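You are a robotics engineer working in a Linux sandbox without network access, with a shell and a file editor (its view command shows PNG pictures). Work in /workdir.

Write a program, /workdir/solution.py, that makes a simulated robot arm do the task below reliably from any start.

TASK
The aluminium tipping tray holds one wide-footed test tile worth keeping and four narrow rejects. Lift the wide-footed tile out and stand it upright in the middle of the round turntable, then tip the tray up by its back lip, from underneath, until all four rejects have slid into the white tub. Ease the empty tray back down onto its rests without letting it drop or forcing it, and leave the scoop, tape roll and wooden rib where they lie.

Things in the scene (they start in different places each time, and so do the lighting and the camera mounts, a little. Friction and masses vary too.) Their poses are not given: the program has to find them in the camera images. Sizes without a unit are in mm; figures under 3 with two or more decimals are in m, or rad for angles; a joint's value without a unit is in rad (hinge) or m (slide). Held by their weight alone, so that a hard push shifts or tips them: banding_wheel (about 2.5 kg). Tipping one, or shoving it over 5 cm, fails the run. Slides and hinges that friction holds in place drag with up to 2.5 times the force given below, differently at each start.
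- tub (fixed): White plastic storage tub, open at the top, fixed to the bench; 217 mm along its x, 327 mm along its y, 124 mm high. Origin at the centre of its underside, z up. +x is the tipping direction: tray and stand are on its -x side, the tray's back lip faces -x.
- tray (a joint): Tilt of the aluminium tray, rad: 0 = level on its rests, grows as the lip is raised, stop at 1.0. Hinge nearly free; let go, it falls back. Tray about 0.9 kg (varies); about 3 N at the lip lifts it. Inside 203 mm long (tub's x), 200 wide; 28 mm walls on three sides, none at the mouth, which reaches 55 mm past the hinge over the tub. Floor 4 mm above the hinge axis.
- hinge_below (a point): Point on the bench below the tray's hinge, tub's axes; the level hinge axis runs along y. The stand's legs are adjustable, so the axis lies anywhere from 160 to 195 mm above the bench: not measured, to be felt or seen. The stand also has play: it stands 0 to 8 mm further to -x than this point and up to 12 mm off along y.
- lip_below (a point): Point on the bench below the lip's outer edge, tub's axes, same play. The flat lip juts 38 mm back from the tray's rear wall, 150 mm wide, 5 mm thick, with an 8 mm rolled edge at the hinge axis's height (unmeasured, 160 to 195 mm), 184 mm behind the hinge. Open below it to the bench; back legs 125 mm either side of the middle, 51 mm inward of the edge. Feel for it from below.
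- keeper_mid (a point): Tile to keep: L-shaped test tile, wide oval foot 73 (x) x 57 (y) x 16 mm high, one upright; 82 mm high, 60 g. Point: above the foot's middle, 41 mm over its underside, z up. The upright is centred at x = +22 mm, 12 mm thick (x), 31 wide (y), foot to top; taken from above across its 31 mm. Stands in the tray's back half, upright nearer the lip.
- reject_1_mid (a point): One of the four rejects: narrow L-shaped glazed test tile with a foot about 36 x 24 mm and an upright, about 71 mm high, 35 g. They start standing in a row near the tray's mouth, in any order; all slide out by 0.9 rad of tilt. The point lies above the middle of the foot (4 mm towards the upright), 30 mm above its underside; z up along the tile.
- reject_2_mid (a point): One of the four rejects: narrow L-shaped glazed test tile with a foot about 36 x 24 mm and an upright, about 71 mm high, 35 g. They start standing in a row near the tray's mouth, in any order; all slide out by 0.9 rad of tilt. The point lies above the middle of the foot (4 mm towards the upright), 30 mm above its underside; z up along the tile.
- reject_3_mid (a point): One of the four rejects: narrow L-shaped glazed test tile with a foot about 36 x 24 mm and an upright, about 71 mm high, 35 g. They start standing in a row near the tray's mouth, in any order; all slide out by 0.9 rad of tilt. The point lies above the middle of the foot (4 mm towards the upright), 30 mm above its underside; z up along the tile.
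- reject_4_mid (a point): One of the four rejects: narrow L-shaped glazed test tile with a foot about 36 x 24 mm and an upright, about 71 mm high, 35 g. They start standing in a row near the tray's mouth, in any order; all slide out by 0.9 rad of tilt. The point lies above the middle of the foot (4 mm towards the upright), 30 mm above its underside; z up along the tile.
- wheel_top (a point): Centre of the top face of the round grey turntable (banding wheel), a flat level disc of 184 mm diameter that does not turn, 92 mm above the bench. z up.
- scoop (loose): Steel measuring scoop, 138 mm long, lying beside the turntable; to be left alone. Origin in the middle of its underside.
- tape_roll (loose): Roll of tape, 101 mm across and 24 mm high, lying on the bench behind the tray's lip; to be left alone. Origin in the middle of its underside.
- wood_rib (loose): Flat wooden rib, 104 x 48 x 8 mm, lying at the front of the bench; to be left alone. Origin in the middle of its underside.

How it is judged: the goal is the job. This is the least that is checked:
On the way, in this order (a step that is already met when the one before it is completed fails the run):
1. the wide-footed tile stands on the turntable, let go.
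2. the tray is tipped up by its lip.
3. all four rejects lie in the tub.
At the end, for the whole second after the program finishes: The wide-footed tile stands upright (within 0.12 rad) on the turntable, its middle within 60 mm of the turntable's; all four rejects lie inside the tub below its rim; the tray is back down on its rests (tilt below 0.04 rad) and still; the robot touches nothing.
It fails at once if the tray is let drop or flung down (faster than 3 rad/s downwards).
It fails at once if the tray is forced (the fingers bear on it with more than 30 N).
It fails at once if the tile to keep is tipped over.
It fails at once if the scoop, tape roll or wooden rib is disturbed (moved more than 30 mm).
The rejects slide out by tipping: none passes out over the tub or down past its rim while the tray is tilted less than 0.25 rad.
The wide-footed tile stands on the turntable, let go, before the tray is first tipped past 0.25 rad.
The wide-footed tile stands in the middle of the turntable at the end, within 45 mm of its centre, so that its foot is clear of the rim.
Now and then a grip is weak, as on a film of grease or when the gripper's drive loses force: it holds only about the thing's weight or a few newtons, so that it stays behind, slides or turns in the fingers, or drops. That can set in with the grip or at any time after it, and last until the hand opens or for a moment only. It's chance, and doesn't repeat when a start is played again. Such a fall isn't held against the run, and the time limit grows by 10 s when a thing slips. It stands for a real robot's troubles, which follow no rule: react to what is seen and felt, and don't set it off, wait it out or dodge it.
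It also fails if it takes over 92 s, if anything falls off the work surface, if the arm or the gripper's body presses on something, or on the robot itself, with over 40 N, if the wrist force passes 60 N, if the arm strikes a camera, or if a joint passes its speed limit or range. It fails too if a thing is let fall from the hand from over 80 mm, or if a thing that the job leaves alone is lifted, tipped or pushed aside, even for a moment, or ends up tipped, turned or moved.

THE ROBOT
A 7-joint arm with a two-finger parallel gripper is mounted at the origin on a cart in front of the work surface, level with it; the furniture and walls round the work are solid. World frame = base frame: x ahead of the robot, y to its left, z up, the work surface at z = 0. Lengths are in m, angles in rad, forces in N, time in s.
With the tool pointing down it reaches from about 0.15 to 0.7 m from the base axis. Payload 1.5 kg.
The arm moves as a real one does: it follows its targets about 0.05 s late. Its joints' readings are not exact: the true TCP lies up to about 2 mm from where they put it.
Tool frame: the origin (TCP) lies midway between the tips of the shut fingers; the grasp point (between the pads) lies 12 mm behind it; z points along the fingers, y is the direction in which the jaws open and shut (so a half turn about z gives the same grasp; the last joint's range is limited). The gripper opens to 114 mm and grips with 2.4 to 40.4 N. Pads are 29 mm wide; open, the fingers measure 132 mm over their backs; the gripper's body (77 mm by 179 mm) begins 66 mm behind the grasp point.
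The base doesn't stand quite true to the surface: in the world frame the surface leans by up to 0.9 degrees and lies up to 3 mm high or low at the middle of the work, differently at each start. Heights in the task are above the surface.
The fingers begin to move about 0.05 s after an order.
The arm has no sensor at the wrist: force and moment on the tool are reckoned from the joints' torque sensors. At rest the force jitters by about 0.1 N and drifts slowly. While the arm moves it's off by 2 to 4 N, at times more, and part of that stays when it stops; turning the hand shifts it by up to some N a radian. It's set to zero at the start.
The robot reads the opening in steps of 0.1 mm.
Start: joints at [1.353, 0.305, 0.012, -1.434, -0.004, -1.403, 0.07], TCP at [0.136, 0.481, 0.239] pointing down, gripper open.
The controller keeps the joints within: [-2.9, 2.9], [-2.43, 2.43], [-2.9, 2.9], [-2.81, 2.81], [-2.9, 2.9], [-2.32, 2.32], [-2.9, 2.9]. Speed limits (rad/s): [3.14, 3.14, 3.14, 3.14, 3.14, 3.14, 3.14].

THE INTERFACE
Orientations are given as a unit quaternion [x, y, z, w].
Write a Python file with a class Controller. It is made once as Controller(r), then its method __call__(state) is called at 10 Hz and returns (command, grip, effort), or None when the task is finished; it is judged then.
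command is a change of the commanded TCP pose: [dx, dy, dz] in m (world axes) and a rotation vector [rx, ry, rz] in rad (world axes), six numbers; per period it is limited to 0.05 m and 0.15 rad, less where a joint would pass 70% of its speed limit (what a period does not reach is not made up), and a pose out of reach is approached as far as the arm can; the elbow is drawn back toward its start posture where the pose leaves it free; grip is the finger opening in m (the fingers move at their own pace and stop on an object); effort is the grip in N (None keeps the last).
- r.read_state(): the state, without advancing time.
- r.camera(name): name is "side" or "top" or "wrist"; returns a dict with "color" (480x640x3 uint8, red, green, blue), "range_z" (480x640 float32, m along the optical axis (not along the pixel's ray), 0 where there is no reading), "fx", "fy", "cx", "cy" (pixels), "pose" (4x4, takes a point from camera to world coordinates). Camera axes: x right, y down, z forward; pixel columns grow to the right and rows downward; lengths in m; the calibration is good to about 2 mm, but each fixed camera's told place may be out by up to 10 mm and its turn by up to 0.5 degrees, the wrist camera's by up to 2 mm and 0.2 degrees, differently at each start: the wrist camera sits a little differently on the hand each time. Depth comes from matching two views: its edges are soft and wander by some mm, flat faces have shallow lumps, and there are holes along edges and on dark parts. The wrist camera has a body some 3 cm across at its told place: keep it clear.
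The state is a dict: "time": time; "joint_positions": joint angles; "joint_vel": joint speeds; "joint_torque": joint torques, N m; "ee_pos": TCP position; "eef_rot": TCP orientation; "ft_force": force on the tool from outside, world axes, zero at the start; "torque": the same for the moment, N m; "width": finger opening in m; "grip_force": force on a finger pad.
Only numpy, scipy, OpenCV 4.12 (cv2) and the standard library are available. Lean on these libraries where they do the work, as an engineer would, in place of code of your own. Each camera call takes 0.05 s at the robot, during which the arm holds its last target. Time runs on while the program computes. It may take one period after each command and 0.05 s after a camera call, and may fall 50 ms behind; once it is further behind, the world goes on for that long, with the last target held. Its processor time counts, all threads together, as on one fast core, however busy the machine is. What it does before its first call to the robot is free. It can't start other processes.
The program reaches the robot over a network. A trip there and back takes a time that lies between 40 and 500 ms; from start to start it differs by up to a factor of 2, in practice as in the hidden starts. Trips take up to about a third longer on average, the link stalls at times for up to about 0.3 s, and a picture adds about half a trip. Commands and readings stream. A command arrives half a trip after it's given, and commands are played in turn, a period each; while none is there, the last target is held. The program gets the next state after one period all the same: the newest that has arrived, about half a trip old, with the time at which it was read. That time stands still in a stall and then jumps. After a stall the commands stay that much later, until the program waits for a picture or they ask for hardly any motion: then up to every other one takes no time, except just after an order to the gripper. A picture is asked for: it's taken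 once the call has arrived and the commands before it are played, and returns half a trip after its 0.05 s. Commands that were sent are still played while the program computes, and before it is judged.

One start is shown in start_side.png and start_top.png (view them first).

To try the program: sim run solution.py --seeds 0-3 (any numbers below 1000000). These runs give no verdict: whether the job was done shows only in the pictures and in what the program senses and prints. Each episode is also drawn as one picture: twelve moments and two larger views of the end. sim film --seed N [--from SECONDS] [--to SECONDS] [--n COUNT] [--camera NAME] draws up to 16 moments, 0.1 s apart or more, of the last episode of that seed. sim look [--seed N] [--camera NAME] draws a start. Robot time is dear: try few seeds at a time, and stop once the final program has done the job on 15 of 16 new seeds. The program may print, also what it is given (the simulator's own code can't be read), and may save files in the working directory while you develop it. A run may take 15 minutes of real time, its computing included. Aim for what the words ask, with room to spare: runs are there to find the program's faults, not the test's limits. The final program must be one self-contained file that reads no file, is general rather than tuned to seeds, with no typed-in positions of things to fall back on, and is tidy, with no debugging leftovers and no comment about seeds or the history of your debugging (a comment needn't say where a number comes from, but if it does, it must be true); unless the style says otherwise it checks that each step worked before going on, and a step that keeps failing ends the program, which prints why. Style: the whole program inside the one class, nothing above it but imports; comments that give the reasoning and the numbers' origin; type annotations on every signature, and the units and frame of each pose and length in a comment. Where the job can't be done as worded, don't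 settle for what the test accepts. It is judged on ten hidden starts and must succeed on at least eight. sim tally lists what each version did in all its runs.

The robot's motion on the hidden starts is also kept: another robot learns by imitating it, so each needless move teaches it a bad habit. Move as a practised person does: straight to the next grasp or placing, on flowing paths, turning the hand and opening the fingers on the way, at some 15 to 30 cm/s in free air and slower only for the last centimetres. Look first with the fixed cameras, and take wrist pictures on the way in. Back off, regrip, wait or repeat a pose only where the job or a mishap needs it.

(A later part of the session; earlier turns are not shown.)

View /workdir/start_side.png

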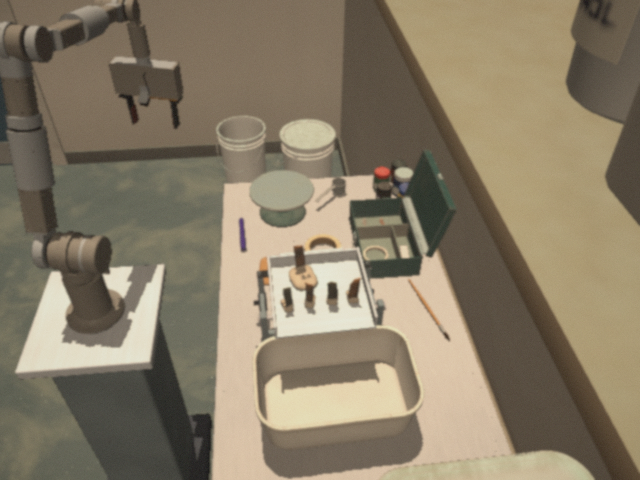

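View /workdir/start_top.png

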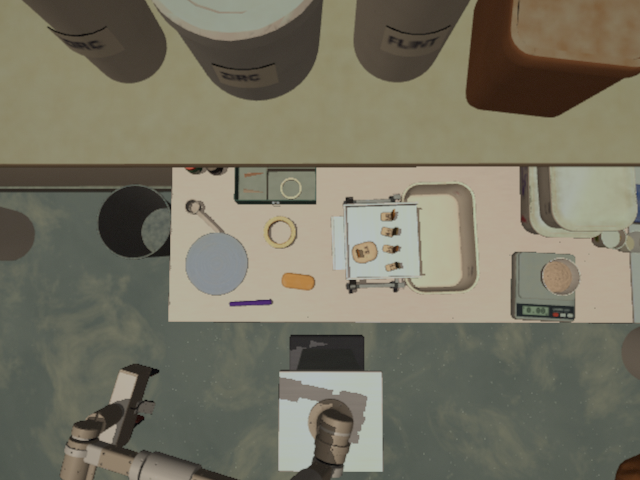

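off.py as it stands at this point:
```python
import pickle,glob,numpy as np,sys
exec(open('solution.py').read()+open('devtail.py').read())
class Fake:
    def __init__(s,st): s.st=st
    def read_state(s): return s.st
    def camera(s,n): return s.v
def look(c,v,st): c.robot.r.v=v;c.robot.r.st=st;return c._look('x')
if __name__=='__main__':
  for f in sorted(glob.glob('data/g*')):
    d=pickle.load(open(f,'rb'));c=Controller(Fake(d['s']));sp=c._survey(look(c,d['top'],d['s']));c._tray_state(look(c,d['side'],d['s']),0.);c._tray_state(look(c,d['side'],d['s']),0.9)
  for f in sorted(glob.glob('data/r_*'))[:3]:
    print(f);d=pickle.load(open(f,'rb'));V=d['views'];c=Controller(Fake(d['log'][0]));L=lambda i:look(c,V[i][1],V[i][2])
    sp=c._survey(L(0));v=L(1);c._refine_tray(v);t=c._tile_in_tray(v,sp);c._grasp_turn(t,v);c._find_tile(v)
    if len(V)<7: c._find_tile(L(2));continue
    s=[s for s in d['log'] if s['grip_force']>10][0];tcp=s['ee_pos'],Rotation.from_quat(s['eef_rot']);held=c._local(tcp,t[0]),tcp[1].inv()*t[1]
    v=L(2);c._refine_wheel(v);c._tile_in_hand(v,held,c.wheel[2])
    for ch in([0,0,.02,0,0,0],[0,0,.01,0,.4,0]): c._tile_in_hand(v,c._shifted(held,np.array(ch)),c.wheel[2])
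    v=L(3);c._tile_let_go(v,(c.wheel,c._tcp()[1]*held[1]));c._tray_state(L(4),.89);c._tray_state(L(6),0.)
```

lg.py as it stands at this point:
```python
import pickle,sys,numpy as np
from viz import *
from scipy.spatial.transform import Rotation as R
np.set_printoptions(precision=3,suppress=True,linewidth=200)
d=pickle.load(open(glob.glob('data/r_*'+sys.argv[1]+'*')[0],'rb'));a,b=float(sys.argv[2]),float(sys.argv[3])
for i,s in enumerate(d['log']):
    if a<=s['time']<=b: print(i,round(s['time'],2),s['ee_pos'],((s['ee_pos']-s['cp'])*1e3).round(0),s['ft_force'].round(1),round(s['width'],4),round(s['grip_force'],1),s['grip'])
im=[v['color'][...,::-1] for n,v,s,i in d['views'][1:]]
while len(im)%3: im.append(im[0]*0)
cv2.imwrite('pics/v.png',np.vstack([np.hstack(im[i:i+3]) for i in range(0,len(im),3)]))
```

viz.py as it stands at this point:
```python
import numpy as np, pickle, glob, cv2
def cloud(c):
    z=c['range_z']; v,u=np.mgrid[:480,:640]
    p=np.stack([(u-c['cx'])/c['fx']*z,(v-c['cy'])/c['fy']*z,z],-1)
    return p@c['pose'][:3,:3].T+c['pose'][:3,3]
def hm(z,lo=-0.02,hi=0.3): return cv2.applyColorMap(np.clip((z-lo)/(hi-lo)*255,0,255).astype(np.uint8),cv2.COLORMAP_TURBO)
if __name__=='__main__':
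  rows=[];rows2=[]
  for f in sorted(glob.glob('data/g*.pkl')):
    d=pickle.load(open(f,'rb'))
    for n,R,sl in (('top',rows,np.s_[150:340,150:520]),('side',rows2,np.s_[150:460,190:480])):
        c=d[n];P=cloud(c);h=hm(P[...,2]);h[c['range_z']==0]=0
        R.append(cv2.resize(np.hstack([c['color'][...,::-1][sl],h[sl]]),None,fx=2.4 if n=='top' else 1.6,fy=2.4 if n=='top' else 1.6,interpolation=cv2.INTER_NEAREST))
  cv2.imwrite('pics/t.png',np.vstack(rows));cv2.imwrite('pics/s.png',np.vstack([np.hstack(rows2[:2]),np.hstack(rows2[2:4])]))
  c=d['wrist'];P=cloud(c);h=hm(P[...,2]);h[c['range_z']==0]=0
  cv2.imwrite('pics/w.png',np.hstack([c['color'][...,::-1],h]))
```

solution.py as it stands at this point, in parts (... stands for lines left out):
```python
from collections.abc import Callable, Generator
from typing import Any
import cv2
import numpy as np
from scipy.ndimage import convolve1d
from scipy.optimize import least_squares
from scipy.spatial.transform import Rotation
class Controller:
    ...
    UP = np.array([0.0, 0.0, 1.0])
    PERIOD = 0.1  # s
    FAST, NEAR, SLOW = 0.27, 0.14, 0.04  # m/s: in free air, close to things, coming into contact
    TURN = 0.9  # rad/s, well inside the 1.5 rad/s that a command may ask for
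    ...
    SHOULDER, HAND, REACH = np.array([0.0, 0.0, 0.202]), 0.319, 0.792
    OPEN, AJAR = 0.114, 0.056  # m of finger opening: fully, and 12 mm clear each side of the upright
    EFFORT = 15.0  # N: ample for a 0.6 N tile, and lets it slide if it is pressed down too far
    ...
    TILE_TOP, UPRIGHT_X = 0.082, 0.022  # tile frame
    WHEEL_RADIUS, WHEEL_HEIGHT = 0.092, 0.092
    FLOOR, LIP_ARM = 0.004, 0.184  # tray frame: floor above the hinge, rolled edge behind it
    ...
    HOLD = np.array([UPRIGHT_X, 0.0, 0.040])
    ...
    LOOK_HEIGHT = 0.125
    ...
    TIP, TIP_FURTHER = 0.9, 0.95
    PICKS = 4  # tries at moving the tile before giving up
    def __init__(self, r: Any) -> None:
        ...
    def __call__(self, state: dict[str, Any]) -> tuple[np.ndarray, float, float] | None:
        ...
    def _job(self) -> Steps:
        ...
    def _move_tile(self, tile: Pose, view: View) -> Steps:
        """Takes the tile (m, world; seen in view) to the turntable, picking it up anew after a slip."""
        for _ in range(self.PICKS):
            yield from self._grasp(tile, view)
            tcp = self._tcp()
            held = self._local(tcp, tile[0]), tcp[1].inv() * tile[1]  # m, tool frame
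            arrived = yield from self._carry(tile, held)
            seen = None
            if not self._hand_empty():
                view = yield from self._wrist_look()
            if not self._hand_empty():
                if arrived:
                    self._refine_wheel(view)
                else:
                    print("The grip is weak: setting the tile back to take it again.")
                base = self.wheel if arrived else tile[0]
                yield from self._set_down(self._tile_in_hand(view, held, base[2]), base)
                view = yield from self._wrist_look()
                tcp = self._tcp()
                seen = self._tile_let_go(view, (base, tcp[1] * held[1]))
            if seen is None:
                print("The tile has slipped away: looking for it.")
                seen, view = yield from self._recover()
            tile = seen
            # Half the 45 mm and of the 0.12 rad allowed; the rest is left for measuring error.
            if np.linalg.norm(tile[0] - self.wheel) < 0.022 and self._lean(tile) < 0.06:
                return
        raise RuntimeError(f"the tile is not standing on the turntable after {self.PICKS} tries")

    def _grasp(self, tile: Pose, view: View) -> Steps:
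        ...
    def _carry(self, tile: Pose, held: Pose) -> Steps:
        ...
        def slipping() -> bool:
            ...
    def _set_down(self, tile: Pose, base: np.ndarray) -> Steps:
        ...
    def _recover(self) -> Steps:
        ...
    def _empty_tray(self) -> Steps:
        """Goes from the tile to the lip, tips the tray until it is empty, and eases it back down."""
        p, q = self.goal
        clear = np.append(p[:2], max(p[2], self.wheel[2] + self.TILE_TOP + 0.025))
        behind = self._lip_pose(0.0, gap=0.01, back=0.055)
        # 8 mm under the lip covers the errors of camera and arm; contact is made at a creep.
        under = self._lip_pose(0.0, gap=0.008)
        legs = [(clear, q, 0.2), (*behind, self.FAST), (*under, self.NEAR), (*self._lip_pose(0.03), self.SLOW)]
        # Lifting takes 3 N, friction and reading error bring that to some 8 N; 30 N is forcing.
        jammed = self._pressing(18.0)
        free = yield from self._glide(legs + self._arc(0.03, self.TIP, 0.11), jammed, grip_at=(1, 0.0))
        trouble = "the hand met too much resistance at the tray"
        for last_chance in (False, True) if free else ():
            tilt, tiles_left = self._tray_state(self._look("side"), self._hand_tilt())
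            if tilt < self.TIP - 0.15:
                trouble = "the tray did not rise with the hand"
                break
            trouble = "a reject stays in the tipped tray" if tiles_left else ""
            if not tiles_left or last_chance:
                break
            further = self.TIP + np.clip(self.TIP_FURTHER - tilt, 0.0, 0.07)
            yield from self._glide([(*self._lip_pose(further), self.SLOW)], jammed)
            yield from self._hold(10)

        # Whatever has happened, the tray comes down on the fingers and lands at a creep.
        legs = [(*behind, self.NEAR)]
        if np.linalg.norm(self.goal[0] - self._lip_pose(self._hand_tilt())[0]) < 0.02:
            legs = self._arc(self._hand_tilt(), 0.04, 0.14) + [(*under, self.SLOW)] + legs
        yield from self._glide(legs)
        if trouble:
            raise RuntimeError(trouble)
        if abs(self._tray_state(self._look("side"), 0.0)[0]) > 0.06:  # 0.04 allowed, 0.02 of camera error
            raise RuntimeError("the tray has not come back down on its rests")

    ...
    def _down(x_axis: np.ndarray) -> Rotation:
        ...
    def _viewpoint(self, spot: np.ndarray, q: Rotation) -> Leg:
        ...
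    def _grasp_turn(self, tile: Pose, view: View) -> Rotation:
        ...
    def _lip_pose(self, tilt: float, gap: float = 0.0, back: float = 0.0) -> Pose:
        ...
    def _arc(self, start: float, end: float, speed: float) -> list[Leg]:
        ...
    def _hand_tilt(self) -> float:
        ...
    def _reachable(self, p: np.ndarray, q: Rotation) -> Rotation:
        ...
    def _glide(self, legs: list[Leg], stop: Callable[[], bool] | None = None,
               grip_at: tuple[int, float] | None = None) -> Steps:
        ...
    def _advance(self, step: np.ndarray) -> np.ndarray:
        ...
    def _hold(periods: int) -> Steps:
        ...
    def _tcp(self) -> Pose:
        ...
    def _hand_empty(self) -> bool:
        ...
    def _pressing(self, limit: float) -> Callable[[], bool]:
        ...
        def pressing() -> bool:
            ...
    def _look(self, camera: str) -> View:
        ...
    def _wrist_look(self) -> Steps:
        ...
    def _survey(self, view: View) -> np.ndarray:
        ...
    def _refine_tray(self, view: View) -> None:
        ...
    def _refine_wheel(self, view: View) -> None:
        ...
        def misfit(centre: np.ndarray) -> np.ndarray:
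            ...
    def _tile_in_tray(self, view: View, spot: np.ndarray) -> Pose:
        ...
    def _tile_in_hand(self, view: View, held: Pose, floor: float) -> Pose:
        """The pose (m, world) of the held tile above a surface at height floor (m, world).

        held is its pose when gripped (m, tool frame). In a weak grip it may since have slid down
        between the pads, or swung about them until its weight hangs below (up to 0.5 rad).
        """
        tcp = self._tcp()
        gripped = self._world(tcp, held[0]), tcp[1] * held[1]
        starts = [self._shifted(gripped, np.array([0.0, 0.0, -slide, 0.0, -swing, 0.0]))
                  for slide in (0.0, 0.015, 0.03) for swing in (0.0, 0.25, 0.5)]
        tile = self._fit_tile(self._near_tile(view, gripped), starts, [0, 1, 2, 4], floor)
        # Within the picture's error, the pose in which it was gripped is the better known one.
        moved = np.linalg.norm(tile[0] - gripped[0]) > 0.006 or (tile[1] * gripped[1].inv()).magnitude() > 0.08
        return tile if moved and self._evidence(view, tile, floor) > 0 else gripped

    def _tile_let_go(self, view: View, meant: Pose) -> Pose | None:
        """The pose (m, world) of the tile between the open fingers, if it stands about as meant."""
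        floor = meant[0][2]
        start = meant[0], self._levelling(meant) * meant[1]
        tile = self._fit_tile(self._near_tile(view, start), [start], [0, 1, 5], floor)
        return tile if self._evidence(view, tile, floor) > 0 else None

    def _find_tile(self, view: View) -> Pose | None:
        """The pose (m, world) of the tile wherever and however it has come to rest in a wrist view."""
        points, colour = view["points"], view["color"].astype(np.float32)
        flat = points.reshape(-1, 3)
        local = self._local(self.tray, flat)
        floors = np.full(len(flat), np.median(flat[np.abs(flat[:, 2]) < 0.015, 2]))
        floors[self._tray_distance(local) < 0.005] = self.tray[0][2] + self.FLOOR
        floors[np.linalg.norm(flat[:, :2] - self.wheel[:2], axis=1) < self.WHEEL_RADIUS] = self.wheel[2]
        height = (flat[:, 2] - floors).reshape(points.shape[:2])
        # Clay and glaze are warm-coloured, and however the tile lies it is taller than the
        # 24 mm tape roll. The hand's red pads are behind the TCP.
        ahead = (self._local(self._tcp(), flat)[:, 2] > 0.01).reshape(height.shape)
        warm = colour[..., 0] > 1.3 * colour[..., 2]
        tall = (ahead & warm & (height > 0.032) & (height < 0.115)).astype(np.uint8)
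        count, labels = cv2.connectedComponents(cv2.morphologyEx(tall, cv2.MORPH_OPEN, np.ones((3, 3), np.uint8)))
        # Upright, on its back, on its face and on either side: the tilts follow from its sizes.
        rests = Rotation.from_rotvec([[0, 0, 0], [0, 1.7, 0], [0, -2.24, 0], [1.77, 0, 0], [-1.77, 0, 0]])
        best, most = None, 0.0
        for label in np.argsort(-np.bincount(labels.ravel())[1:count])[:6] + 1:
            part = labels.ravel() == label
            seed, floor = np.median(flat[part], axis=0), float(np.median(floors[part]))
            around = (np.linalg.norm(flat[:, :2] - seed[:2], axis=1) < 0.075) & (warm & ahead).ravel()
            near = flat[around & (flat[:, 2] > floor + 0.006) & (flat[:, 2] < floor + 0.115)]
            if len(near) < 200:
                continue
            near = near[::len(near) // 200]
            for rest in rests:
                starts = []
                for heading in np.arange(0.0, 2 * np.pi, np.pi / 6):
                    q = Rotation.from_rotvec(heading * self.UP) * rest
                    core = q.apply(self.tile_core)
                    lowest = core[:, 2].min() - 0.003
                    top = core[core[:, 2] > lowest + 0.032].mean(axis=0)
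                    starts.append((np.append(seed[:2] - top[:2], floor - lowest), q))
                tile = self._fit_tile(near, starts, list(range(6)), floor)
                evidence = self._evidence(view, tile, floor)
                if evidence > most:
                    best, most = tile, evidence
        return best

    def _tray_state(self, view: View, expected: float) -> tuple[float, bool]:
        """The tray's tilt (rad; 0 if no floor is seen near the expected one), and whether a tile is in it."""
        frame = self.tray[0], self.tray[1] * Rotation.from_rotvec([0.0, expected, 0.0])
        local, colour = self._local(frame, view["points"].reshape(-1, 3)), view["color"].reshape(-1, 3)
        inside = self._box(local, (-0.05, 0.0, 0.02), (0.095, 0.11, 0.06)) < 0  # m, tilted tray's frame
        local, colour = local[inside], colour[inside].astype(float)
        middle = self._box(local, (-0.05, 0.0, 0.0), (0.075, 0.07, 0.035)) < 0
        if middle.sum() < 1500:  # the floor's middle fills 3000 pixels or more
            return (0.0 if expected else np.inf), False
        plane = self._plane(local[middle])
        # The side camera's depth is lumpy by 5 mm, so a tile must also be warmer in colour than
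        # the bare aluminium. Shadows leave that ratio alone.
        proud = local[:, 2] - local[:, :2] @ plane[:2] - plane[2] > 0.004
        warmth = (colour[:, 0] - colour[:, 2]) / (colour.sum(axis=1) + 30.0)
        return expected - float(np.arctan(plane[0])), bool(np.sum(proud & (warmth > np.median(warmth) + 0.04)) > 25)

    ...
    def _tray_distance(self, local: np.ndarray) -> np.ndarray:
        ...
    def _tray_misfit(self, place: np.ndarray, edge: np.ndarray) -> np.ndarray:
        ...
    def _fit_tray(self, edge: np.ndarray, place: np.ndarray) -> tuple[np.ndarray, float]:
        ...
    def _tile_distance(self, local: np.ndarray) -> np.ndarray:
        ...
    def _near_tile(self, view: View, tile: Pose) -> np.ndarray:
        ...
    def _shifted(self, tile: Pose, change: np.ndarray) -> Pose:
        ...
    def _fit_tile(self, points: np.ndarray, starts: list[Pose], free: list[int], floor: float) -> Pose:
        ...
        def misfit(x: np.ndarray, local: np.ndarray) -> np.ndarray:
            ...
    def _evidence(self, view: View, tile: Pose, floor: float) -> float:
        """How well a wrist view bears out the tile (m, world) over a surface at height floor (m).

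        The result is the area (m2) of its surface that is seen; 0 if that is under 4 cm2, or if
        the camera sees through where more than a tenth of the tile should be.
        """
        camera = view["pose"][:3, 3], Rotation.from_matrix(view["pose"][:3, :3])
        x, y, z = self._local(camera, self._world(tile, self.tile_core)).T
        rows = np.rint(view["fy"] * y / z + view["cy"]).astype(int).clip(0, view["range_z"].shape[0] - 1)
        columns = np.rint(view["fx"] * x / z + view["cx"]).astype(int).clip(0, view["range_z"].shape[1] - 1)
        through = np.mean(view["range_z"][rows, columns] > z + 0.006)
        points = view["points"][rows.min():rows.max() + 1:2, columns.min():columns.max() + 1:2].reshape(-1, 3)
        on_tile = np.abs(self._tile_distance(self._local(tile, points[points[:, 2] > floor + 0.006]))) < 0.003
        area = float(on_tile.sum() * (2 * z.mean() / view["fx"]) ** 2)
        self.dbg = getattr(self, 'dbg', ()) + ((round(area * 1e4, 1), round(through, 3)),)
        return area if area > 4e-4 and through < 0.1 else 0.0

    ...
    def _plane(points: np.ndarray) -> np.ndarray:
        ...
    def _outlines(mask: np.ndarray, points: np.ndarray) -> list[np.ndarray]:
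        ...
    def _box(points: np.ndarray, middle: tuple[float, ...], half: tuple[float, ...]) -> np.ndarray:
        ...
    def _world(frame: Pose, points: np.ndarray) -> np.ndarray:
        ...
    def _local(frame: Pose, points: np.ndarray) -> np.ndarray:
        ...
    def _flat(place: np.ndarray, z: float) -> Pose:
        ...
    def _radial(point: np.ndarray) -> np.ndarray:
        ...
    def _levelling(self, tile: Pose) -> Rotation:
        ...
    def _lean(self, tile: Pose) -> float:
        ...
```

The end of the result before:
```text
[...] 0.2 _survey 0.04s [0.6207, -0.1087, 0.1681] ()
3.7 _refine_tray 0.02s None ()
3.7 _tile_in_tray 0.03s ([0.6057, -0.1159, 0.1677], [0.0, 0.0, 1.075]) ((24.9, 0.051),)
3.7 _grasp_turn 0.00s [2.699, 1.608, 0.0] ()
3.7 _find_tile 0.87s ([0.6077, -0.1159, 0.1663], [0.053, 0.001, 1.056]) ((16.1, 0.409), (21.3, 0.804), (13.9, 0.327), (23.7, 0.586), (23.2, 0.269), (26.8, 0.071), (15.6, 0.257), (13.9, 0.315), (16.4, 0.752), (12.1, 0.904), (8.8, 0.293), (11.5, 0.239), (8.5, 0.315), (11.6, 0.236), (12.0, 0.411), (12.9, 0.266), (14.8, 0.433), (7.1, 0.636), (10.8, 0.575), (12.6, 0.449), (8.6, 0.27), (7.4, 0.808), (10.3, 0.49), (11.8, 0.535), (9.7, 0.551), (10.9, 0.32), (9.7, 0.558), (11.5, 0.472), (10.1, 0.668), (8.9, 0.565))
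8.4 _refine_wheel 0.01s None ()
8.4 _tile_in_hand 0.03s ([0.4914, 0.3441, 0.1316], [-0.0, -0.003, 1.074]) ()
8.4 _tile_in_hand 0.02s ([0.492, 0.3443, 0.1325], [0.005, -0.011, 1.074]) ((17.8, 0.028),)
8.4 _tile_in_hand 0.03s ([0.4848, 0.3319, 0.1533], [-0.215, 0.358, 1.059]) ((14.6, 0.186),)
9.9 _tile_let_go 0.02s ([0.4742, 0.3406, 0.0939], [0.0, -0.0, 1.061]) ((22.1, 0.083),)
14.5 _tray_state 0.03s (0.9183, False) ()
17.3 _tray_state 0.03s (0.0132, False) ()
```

```bash
cd /workdir; python3 - <<'E'
s=open('solution.py').read()
def rep(a,b):
    global s
    assert s.count(a)==1,a
    s=s.replace(a,b)
rep('''        middle = self._box(local, (-0.05, 0.0, 0.0), (0.075, 0.07, 0.035)) < 0
        if middle.sum() < 1500:  # the floor's middle fills 3000 pixels or more
            return (0.0 if expected else np.inf), False
        plane = self._plane(local[middle])
''','''        middle = self._box(local, (-0.05, 0.0, 0.0), (0.075, 0.07, 0.035)) < 0
        plane = self._plane(local[middle]) if middle.sum() > 1500 else np.zeros(3)
        height = local[:, 2] - local[:, :2] @ plane[:2] - plane[2]
        if np.sum(np.abs(height[middle]) < 0.004) < 1500:  # the floor's middle fills 3000 pixels or more
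            return np.nan, False
''')
rep('''        proud = local[:, 2] - local[:, :2] @ plane[:2] - plane[2] > 0.004
''','')
rep('''        return expected - float(np.arctan(plane[0])), bool(np.sum(proud & (warmth > np.median(warmth) + 0.04)) > 25)''',
'''        clay = (height > 0.004) & (warmth > np.median(warmth) + 0.04)
        self.dbg = (int(clay.sum()), int(np.sum(np.abs(height[middle]) < 0.004)))
        return expected - float(np.arctan(plane[0])), bool(clay.sum() > 25)''')
rep("(rad; 0 if no floor is seen near the expected one)","(rad; NaN if it is nowhere near the expected one)")
rep("if tilt < self.TIP - 0.15:","if not tilt > self.TIP - 0.15:")
rep("if abs(self._tray_state(self._look(\"side\"), 0.0)[0]) > 0.06:","if not self._tray_state(self._look(\"side\"), 0.0)[0] < 0.06:")
rep("for slide in (0.0, 0.015, 0.03) for swing in (0.0, 0.25, 0.5)]","for slide in np.arange(0.0, 0.04, 0.006) for swing in np.arange(0.0, 0.6, 0.1)]")
rep("through < 0.1 else","through < 0.16 else")
rep("more than a tenth of the tile should be.","more than a sixth of the tile should be (soft edges alone\n        account for half that).")
rep('''    def _tile_let_go(self, view: View, meant: Pose) -> Pose | None:
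        """The pose (m, world) of the tile between the open fingers, if it stands about as meant."""
        floor = meant[0][2]
        start = meant[0], self._levelling(meant) * meant[1]
''','''    def _tile_standing(self, view: View, guess: Pose) -> Pose | None:
        """The tile's pose (m, world), if a wrist view shows it upright at about guess (m, world)."""
        floor = guess[0][2]
        start = guess[0], self._levelling(guess) * guess[1]
''')
rep("self._tile_let_go(view,","self._tile_standing(view,")
rep('''                if evidence > most:
                    best, most = tile, evidence
        return best
''','''                if evidence > most:
                    best, most = tile, evidence
                    if self._lean(tile) < 0.15 and abs(tile[0][2] - floor) < 0.005:
                        # Flat on a surface, the foot's outline against it gives a truer heading.
                        best = self._tile_standing(view, (np.append(tile[0][:2], floor), tile[1])) or tile
        return best
''')
open('solution.py','w').write(s)
E
sed -i 's/_tile_let_go/_tile_standing/' off.py devtail.py; OPENBLAS_NUM_THREADS=1 python3 off.py | cut -c1-150 | grep -v survey
cat > inj.py <<'E'

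Dev = Controller
class Controller(Dev):
    done=False
    def _grasp(self, tile, view):
        if self.done or MODE!='swing':
            return (yield from super()._grasp(tile, view))
        self.done=True
        q=self._grasp_turn(tile,view); ql=Rotation.from_rotvec(tile[1].apply([0,.4,0]))*q
        h=self._world(tile,self.HOLD+[0,0,.015]); self.grip=self.AJAR
        yield from self._glide([(h+.035*self.UP,ql,.15),(h,ql,.1)]); self.grip=0; yield from self._hold(9)
        yield from self._glide([(h+.03*self.UP,ql,.1),(h+.04*self.UP,q,.1)]); yield from self._hold(5)
        tile[0][2]+=.055
    def __call__(self,s):
        out=super().__call__(s)
        if MODE=='drop' and out is not None and s['grip_force']>10 and not self.done and self.goal[0][1]>self.tray[0][1]+.1+YD:
            self.done=True; self.k=3; print('drop at',self.goal[0])
        if getattr(self,'k',0)>0:
            self.k-=1; return out[0],0.04,out[2]
        return out
E
mk(){ (cat solution.py devtail.py; echo "MODE='$1';YD=$2"; cat inj.py) > $3; }; mk swing 0 dev_s.py; mk drop 0.2 dev_d.py;  sim run dev_s.py --seeds 4 | cut -c1-250; sim run dev_d.py --seeds 5-6 | cut -c1-400
```

```text
0.0 _tray_state 0.03s (0.0283, True) (1197, 2016)
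0.0 _tray_state 0.03s (nan, False) ()
0.0 _tray_state 0.03s (0.0382, True) (1223, 2205)
0.0 _tray_state 0.03s (nan, False) ()
0.0 _tray_state 0.03s (nan, False) ()
0.0 _tray_state 0.03s (nan, False) ()
0.0 _tray_state 0.03s (0.0197, True) (1182, 2172)
0.0 _tray_state 0.03s (nan, False) ()
data/r_1799214874.608_1271.pkl
4.0 _refine_tray 0.02s None ()
4.0 _tile_in_tray 0.05s ([0.6633, -0.131, 0.1888], [0.0, 0.0, 0.997]) ((24.2, 0.071),)
4.0 _grasp_turn 0.00s [2.76, 1.501, 0.0] ()
4.0 _tile_standing 0.02s ([0.6625, -0.1305, 0.1888], [-0.0, 0.0, 0.876]) ((26.7, 0.069), (24.6, 0.068))
4.0 _find_tile 0.88s ([0.6625, -0.1305, 0.1888], [-0.0, 0.0, 0.876]) ((17.3, 0.259), (4.7, 0.719), (15.1, 0.573), (11.6, 0.876), (13.9, 0.236), (14.9,
8.0 _tile_standing 0.01s ([0.6625, -0.1321, 0.1888], [0.0, -0.0, 1.059]) ((22.8, 0.065), (22.2, 0.066))
8.0 _find_tile 0.45s ([0.6625, -0.1321, 0.1888], [0.0, -0.0, 1.059]) ((15.2, 0.275), (7.1, 0.47), (11.7, 0.312), (15.0, 0.789), (10.5, 0.247), (13.2, 
data/r_1799214878.029_1272.pkl
3.3 _refine_tray 0.01s None ()
3.3 _tile_in_tray 0.04s ([0.4802, -0.0376, 0.193], [0.0, 0.0, 1.679]) ((25.3, 0.06),)
3.3 _grasp_turn 0.00s [2.098, 2.338, 0.0] ()
3.3 _tile_standing 0.01s ([0.4804, -0.0374, 0.193], [-0.0, -0.0, 1.666]) ((22.7, 0.429), (31.6, 0.658), (21.4, 0.355), (34.1, 0.422), (33.2, 0.428), (
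3.3 _find_tile 0.82s ([0.4804, -0.0374, 0.193], [-0.0, -0.0, 1.666]) ((14.4, 0.276), (13.5, 0.278), (10.8, 0.82), (16.5, 0.759), (16.4, 0.842), (21.1,
7.9 _refine_wheel 0.01s None ()
7.9 _tile_in_hand 0.04s ([0.4694, 0.3381, 0.1322], [0.003, 0.002, 1.68]) ()
7.9 _tile_in_hand 0.03s ([0.4716, 0.3381, 0.1333], [0.002, 0.003, 1.68]) ((17.7, 0.027),)
7.9 _tile_in_hand 0.03s ([0.4716, 0.3381, 0.1333], [0.002, 0.003, 1.68]) ((17.7, 0.027),)
9.5 _tile_standing 0.02s ([0.4743, 0.3384, 0.0932], [-0.0, -0.0, 1.704]) ((22.2, 0.06),)
14.0 _tray_state 0.03s (0.8981, False) (0, 3863)
17.0 _tray_state 0.03s (0.0121, False) (0, 2850)
data/r_1799214878.467_1275.pkl
3.7 _refine_tray 0.02s None ()
3.7 _tile_in_tray 0.04s ([0.6057, -0.1159, 0.1677], [0.0, 0.0, 1.075]) ((24.9, 0.051),)
3.7 _grasp_turn 0.00s [2.699, 1.608, 0.0] ()
3.7 _tile_standing 0.01s ([0.6056, -0.1157, 0.1677], [-0.0, 0.0, 1.07]) ((16.1, 0.409), (21.3, 0.804), (13.9, 0.327), (23.7, 0.586), (23.2, 0.269), (2
3.7 _find_tile 0.89s ([0.6056, -0.1157, 0.1677], [-0.0, 0.0, 1.07]) ((15.6, 0.257), (13.9, 0.315), (16.4, 0.752), (12.1, 0.904), (8.8, 0.293), (11.5, 
8.4 _refine_wheel 0.01s None ()
8.4 _tile_in_hand 0.04s ([0.4914, 0.3441, 0.1316], [-0.0, -0.003, 1.074]) ()
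8.4 _tile_in_hand 0.02s ([0.492, 0.3443, 0.1325], [0.005, -0.011, 1.074]) ((17.8, 0.028),)
8.4 _tile_in_hand 0.03s ([0.492, 0.3443, 0.1325], [0.005, -0.011, 1.074]) ((17.8, 0.028),)
9.9 _tile_standing 0.02s ([0.4742, 0.3406, 0.0939], [0.0, -0.0, 1.061]) ((22.1, 0.083),)
14.5 _tray_state 0.03s (0.9183, False) (0, 4362)
17.3 _tray_state 0.04s (0.0132, False) (0, 3252)
seed 4: ran (20.66 s, 0.29 s of it while the program computed)
  peaks (forces smoothed over 0.04 s; joint_speed as a share of its limit): {'wrist_N': 21.13, 'joint_speed': 0.3}
  printed:
    0.2 _survey 0.07s [0.6238, -0.0821, 0.1914] ()
    3.7 _refine_tray 0.01s None ()
    3.7 _tile_in_tray 0.05s ([0.627, -0.0876, 0.1927], [0.0, 0.0, 1.339]) ((24.8, 0.056),)
    3.7 _grasp_turn 0.00s [2.464, 1.949, 0.0] ()
    10.6 _refine_wheel 0.01s None ()
    10.6 _tile_in_hand 0.05s ([0.4825, 0.3642, 0.123], [0.248, -0.314, 1.323]) ((16.7, 0.125),)
    12.2 _tile_standing 0.02s ([0.4808, 0.3468, 0.0933], [0.0, -0.0, 1.395]) ((27.1, 0.065),)
    16.6 _tray_state 0.04s (0.9089, False) (0, 4360)
    19.2 _tray_state 0.05s (0.0076, True) (123, 3040)
    Done: the tile stands on the turntable, and the tray is empty and back on its rests.
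    /workdir/data/r_1799215315.228_1453.pkl
seed 4 drawn, picture: /workdir/pics/film_11_4.png
1 run
seed 5: ran (11.51 s, 1.02 s of it while the program computed)
  peaks (forces smoothed over 0.04 s; joint_speed as a share of its limit): {'wrist_N': 5.02, 'joint_speed': 0.56}
  printed:
    0.4 _survey 0.07s [0.6527, -0.0423, 0.1763] ()
    3.9 _refine_tray 0.01s None ()
    3.9 _tile_in_tray 0.03s ([0.6463, -0.0513, 0.1748], [0.0, 0.0, 1.166]) ((25.1, 0.065),)
    3.9 _grasp_turn 0.00s [-2.436, -1.606, -0.431] ()
    drop at [0.56125817 0.17527722 0.2333904 ]
    The tile has slipped away: looking for it.
    9.2 _find_tile 0.93s ([0.7944, 0.4488, 0.0404], [1.25, -1.329, 1.2]) ((22.8, 0.468), (20.0, 0.656), (25.5, 0.098), (20.8, 0.122), (16.8, 0.503), (22.7, 0.153), (24.2, 0.305), (24.7, 0.271), (22.8, 0.097), (20.0, 0.2), (21.1, 0.374), (20.5, 0.319), (16.0, 0.463), (22.0, 0.098), (15.9, 0.421), (13.5, 0.287), (26.2, 0.201), (17.0, 0.427), (22.1, 0.317), (25.3, 0.249), (14.9, 0.419), (23.2, 0.819)
    Stopped: the tile slipped out of the hand and fell over.
    /workdir/data/r_1799215335.228_1476.pkl
seed 6: ran (10.86 s, 1.07 s of it while the program computed)
  peaks (forces smoothed over 0.04 s; joint_speed as a share of its limit): {'wrist_N': 6.41, 'joint_speed': 0.38}
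  printed:
    0.2 _survey 0.06s [0.5496, -0.0964, 0.1857] ()
    3.7 _refine_tray 0.02s None ()
    3.7 _tile_in_tray 0.04s ([0.5449, -0.1014, 0.1912], [0.0, 0.0, 1.665]) ((26.2, 0.063),)
    3.7 _grasp_turn 0.00s [2.114, 2.324, 0.0] ()
    drop at [0.51224757 0.11400963 0.26327093]
    The tile has slipped away: looking for it.
    8.5 _find_tile 0.97s ([0.8404, 0.3386, 0.033], [-0.356, -1.532, -0.323]) ((21.3, 0.451), (27.8, 0.194), (17.7, 0.258), (19.7, 0.505), (18.2, 0.277), (20.1, 0.544), (17.5, 0.525), (13.4, 0.637), (16.6, 0.377), (13.7, 0.587), (28.8, 0.32), (15.2, 0.455), (26.8, 0.149), (21.1, 0.405), (26.2, 0.184), (14.7, 0.419), (16.4, 0.196), (9.6, 0.712), (16.2, 0.163), (9.6, 0.413), (16.5, 0.436), (16.1, 0.3
    Stopped: the tile slipped out of the hand and fell over.
    /workdir/data/r_1799215335.698_1474.pkl
seed 5 drawn, picture: /workdir/pics/film_13_5.png
seed 6 drawn, picture: /workdir/pics/film_13_6.png
2 run
```

```bash
cd /workdir; python3 lg.py 315.228 10 13 ; python3 lg.py 315.228 14 16.5 | cut -c1-90;cp pics/v.png pics/v0.png; python3 lg.py 335.228 0 0; cp pics/v.png pics/v1.png; python3 lg.py 335.698 0 0; python3 -c "
import cv2,numpy as np
cv2.imwrite('pics/v.png',np.vstack([cv2.imread('pics/v1.png'),cv2.imread('pics/v.png')])[:,:1280])"
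```

View /workdir/pics/v0.png

View /workdir/pics/v.png

```text
94 10.0 [0.516 0.288 0.22 ] [ 28. -74.  46.] [-0.2  0.6 -1.3] 0.0262 15.0 0
95 10.09 [0.51  0.308 0.209] [ 24. -60.  38.] [ 1.6 -0.5 -0.6] 0.0262 15.0 0
96 10.2 [0.502 0.332 0.196] [ 16. -38.  26.] [ 2.7  1.9 -0.3] 0.0262 15.0 0
97 10.3 [0.494 0.353 0.184] [  8. -19.  17.] [ 1.3  1.5 -1.2] 0.0262 15.0 0
98 10.82 [0.487 0.372 0.167] [0. 0. 1.] [ 0.6  0.9 -0.8] 0.0262 15.0 0
99 10.91 [0.487 0.371 0.167] [1. 1. 5.] [0.4 2.  0. ] 0.0262 15.0 0
100 11.01 [0.488 0.371 0.166] [ 2.  3. 10.] [ 1.1  1.2 -0.8] 0.0262 15.0 0
101 11.12 [0.491 0.368 0.165] [ 4.  2. 15.] [-0.9  1.9 -0.1] 0.0262 15.0 0
102 11.22 [0.493 0.365 0.162] [ 6.  0. 17.] [-1.  -0.1 -0. ] 0.0262 15.0 0
103 11.32 [0.493 0.368 0.157] [ 7.  4. 17.] [1.4 3.1 4.4] 0.0262 15.0 0
104 11.41 [0.491 0.371 0.152] [ 4.  7. 16.] [0.9 4.9 5.6] 0.0261 15.0 0
105 11.52 [0.49  0.37  0.146] [ 4.  6. 12.] [1.3 3.6 6.4] 0.0261 15.0 0
106 11.62 [0.489 0.37  0.144] [ 3.  6. 10.] [ 0.5  7.2 17.4] 0.0263 15.0 0.056
107 11.72 [0.488 0.369 0.144] [ 2.  6. 10.] [ 0.9  7.  20.4] 0.0264 15.0 0.056
108 11.82 [0.488 0.369 0.143] [ 2.  6. 10.] [-0.3  7.1 21.4] 0.0264 15.0 0.056
109 11.92 [0.49  0.368 0.136] [1. 5. 2.] [ 1.5  2.  -1.7] 0.0325 0.0 0.056
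110 12.31 [0.488 0.364 0.133] [-1.  1. -7.] [2.8 1.4 0.6] 0.056 0.0 0.056
111 12.41 [0.487 0.365 0.133] [ -2.   1. -21.] [1.5 3.3 0.7] 0.056 0.0 0.056
112 12.51 [0.487 0.363 0.134] [ -3.   0. -39.] [ 3.4  2.2 -0.2] 0.056 0.0 0.056
113 12.61 [0.486 0.362 0.138] [ -5.   4. -50.] [2.  1.9 0.3] 0.056 0.0 0.056
114 12.7 [0.486 0.362 0.15 ] [-10.  18. -47.] [1.1 1.4 0.1] 0.056 0.0 0.0
115 12.81 [0.488 0.361 0.17 ] [-17.  39. -28.] [2.6 1.8 0.2] 0.056 0.0 0.0
116 12.91 [0.49  0.356 0.185] [-24.  60. -11.] [0.3 1.9 1.7] 0.0559 0.0 0.0
127 14.01 [0.585 0.096 0.184] [-21.  63.  12.] [0.2 3.2 2.3] 0.0005 0.0 0.0
128 14.1 [0.593 0.074 0.183] [-17.  54.  17.] [ 0.9  2.1 -0.1] 0.0005 0.0 0.0
129 14.22 [0.601 0.05  0.179] [-11.  41.  18.] [ 1.1  2.9 -0.5] 0.0005 0.0 0.0
130 14.31 [0.605 0.035 0.175] [-9. 34. 16.] [1.3 3.8 1.2] 0.0005 0.0 0.0
131 14.41 [0.608 0.022 0.169] [-6. 24.  9.] [ 1.9  2.  -0.5] 0.0005 0.0 0.0
132 14.49 [0.611 0.012 0.164] [-3. 16. -0.] [0.5 3.  1.1] 0.0005 0.0 0.0
133 14.61 [0.612 0.002 0.16 ] [ -1.   7. -10.] [2.  2.  0.5] 0.0005 0.0 0.0
134 14.71 [ 0.613 -0.002  0.159] [ -1.   3. -20.] [1.6 2.1 0.4] 0.0005 0.0 0.0
135 14.81 [ 0.613 -0.003  0.161] [ -1.   3. -28.] [1.8 1.1 1.1] 0.0005 0.0 0.0
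136 14.91 [ 0.612 -0.002  0.165] [ -1.   5. -35.] [ 2.1  0.8 -4.6] 0.0005 1.7 0.0
137 15.0 [ 0.612 -0.002  0.174] [ -1.   7. -37.] [ 2.7  1.3 -3.7] 0.0005 1.7 0.0
138 15.09 [ 0.612 -0.002  0.184] [ -0.  10. -38.] [ 3.8  3.1 -5. ] 0.0005 2.6 0.0
139 15.21 [ 0.612 -0.003  0.199] [  0.  12. -34.] [ 3.1  6.9 -3.1] 0.0005 2.8 0.0
140 15.31 [ 0.612 -0.005  0.21 ] [  1.  14. -32.] [ 3.   7.8 -2.7] 0.0005 2.9 0.0
141 15.41 [ 0.611 -0.007  0.222] [  1.  16. -31.] [ 3.2  8.2 -1.5] 0.0005 2.8 0.0
142 15.51 [ 0.61  -0.01   0.233] [  2.  18. -29.] [ 4.1  8.2 -2.6] 0.0005 2.8 0.0
143 15.61 [ 0.61  -0.014  0.243] [  2.  20. -28.] [ 3.8  8.9 -0.8] 0.0005 2.6 0.0
144 15.71 [ 0.608 -0.019  0.254] [  2.  21. -27.] [ 2.8  7.4 -0.7] 0.0005 2.4 0.0
145 15.8 [ 0.607 -0.025  0.263] [  2.  22. -26.] [2.9 7.9 0.4] 0.0005 2.1 0.0
146 15.91 [ 0.604 -0.032  0.273] [  2.  21. -23.] [ 3.9  6.4 -1.3] 0.0005 1.8 0.0
147 15.98 [ 0.603 -0.037  0.279] [  2.  22. -23.] [ 1.2  6.  -1.9] 0.0005 1.8 0.0
148 16.11 [ 0.601 -0.047  0.289] [  0.  15. -15.] [ 1.   6.5 -0.3] 0.0005 1.7 0.0
149 16.2 [ 0.6   -0.054  0.296] [-1.  8. -8.] [ 1.7  5.7 -1.1] 0.0005 1.5 0.0
150 16.31 [ 0.599 -0.061  0.303] [-2.  0. -1.] [ 1.5  3.7 -0.2] 0.0005 1.3 0.0
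0 0.0 [0.132 0.481 0.236] [-1.  1. -0.] [0. 0. 0.] 0.1142 0.0 0.114
0 0.0 [0.132 0.48  0.236] [-1.  1. -0.] [0. 0. 0.] 0.1142 0.0 0.114
```

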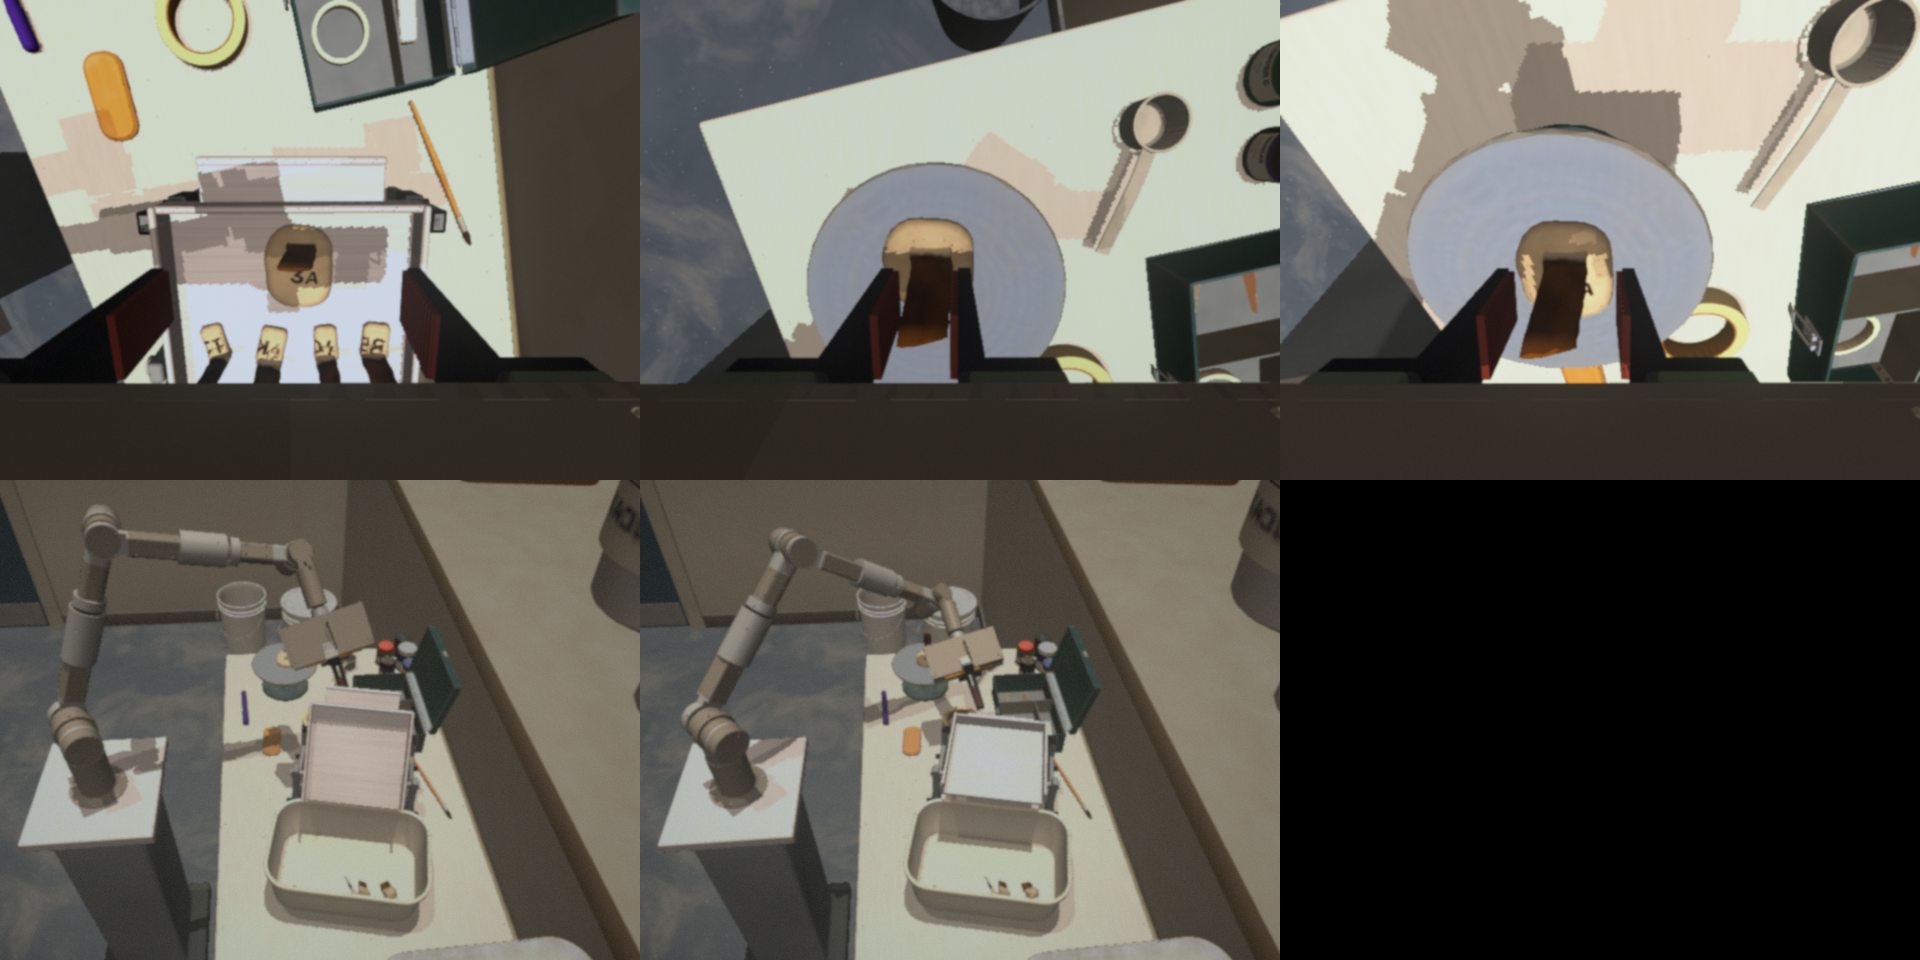

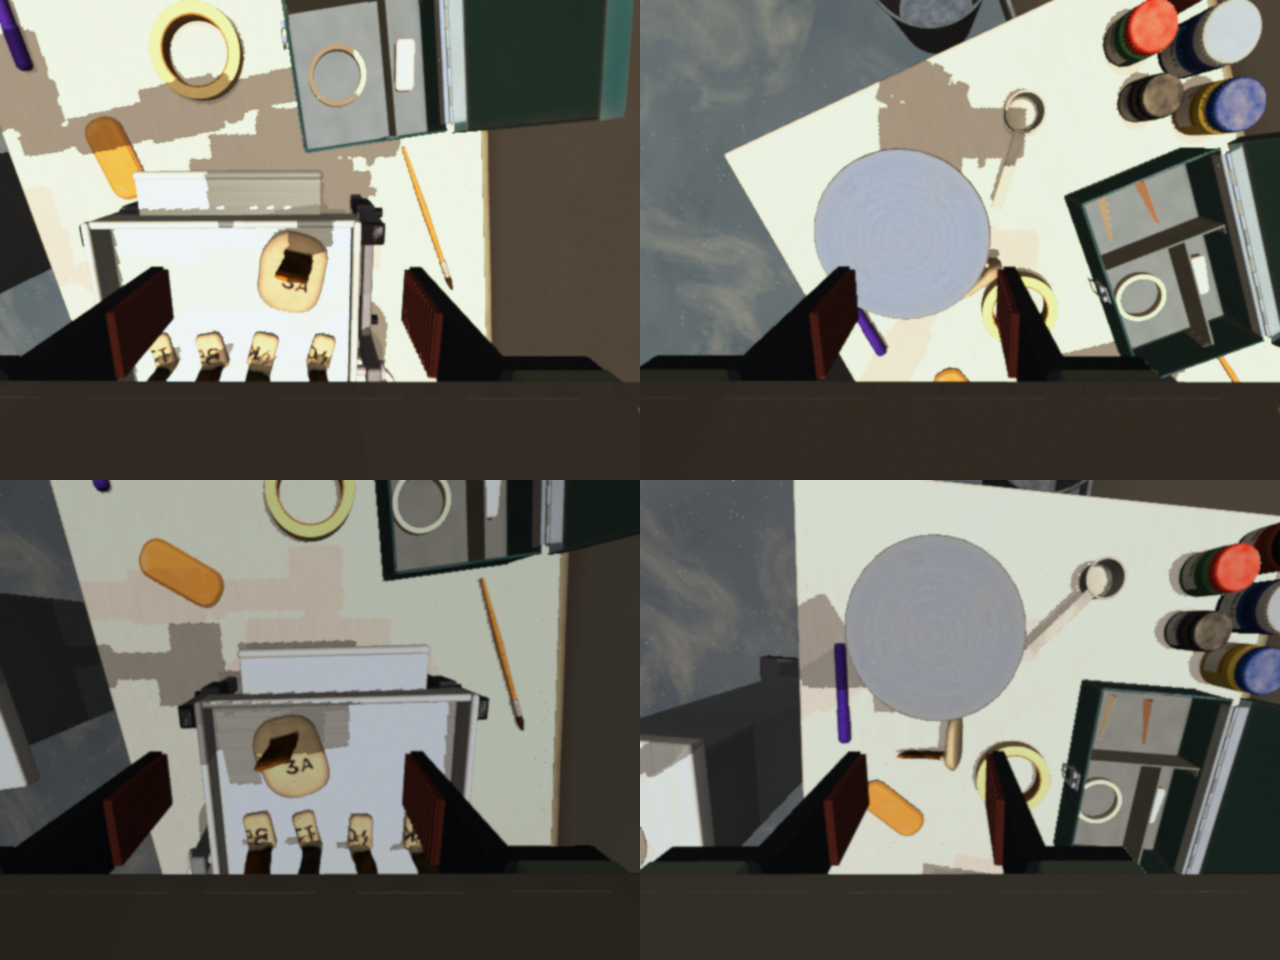

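```bash
cd /workdir; cat > v6.py <<'E'
from off import *
from viz import hm
def load(k):
    d=pickle.load(open(glob.glob('data/r_*'+k+'*')[0],'rb'));V=d['views'];c=Controller(Fake(d['log'][0]));c.tray=d['tray'];c.wheel=d['wheel']
    return d,c,(lambda i:look(c,V[i][1],V[i][2]))
if __name__=='__main__':
    d,c,L=load('315.228');v=L(2);t=[x for x in d['calls'] if x[0]=='_tile_in_hand'][0][3]
    P=c._near_tile(v,t);q=c._local(t,P);a=np.zeros((600,600,3),np.uint8)
    for p in c.tile_core: a[int(480-p[2]*4000),int(300+p[0]*4000)]=(0,0,255)
    for p in q: cv2.circle(a,(int(300+p[0]*4000),int(480-p[2]*4000)),1,(255,255,255) if abs(p[1])<.011 else (0,200,0))
    d,c,L=load('335.698');v=L(2);sl=np.s_[200:350,220:370]
    b=cv2.resize(np.hstack([v['color'][sl][...,::-1],hm(np.nan_to_num(v['points'][...,2]),0,.08)[sl]]),None,fx=4,fy=4,interpolation=0)
    cv2.imwrite('pics/s.png',np.hstack([a,b]))
    for f in sorted(glob.glob('data/r_*')):
        d,c,L=load(f[12:-4])
        v=L(0);loc=c._local(c.tray,v['points'].reshape(-1,3));col=v['color'].reshape(-1,3).astype(float);m=c._box(loc,(-.05,0,.02),(.08,.08,.06))<0
        w=(col[:,0]-col[:,2])/(col.sum(1)+30);print(np.percentile(w[m],[5,30,50,80,90,95]).round(3))
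        for i,x in enumerate(d['views']):
            if x[0]=='side' and len(d['views'])>5 and i==4:
                v=L(i);loc=c._local((c.tray[0],c.tray[1]*Rotation.from_rotvec([0,.9,0])),v['points'].reshape(-1,3));col=v['color'].reshape(-1,3).astype(float);m=c._box(loc,(-.05,0,.02),(.095,.11,.06))<0
                w=(col[:,0]-col[:,2])/(col.sum(1)+30);print('  tipped',np.percentile(w[m],[5,50,95,99]).round(3))
E
python3 v6.py
```

View /workdir/pics/s.png

```text
[0.027 0.029 0.029 0.093 0.098 0.102]
[0.038 0.04  0.041 0.11  0.117 0.122]
  tipped [0.05  0.055 0.059 0.061]
[0.023 0.025 0.026 0.098 0.105 0.11 ]
  tipped [0.02  0.025 0.03  0.032]
[-0.023 -0.023 -0.023  0.058  0.083  0.1  ]
  tipped [0.039 0.046 0.051 0.053]
[-0.03  -0.03  -0.029  0.064  0.093  0.115]
[-0.017 -0.015 -0.015  0.05   0.066  0.073]
```

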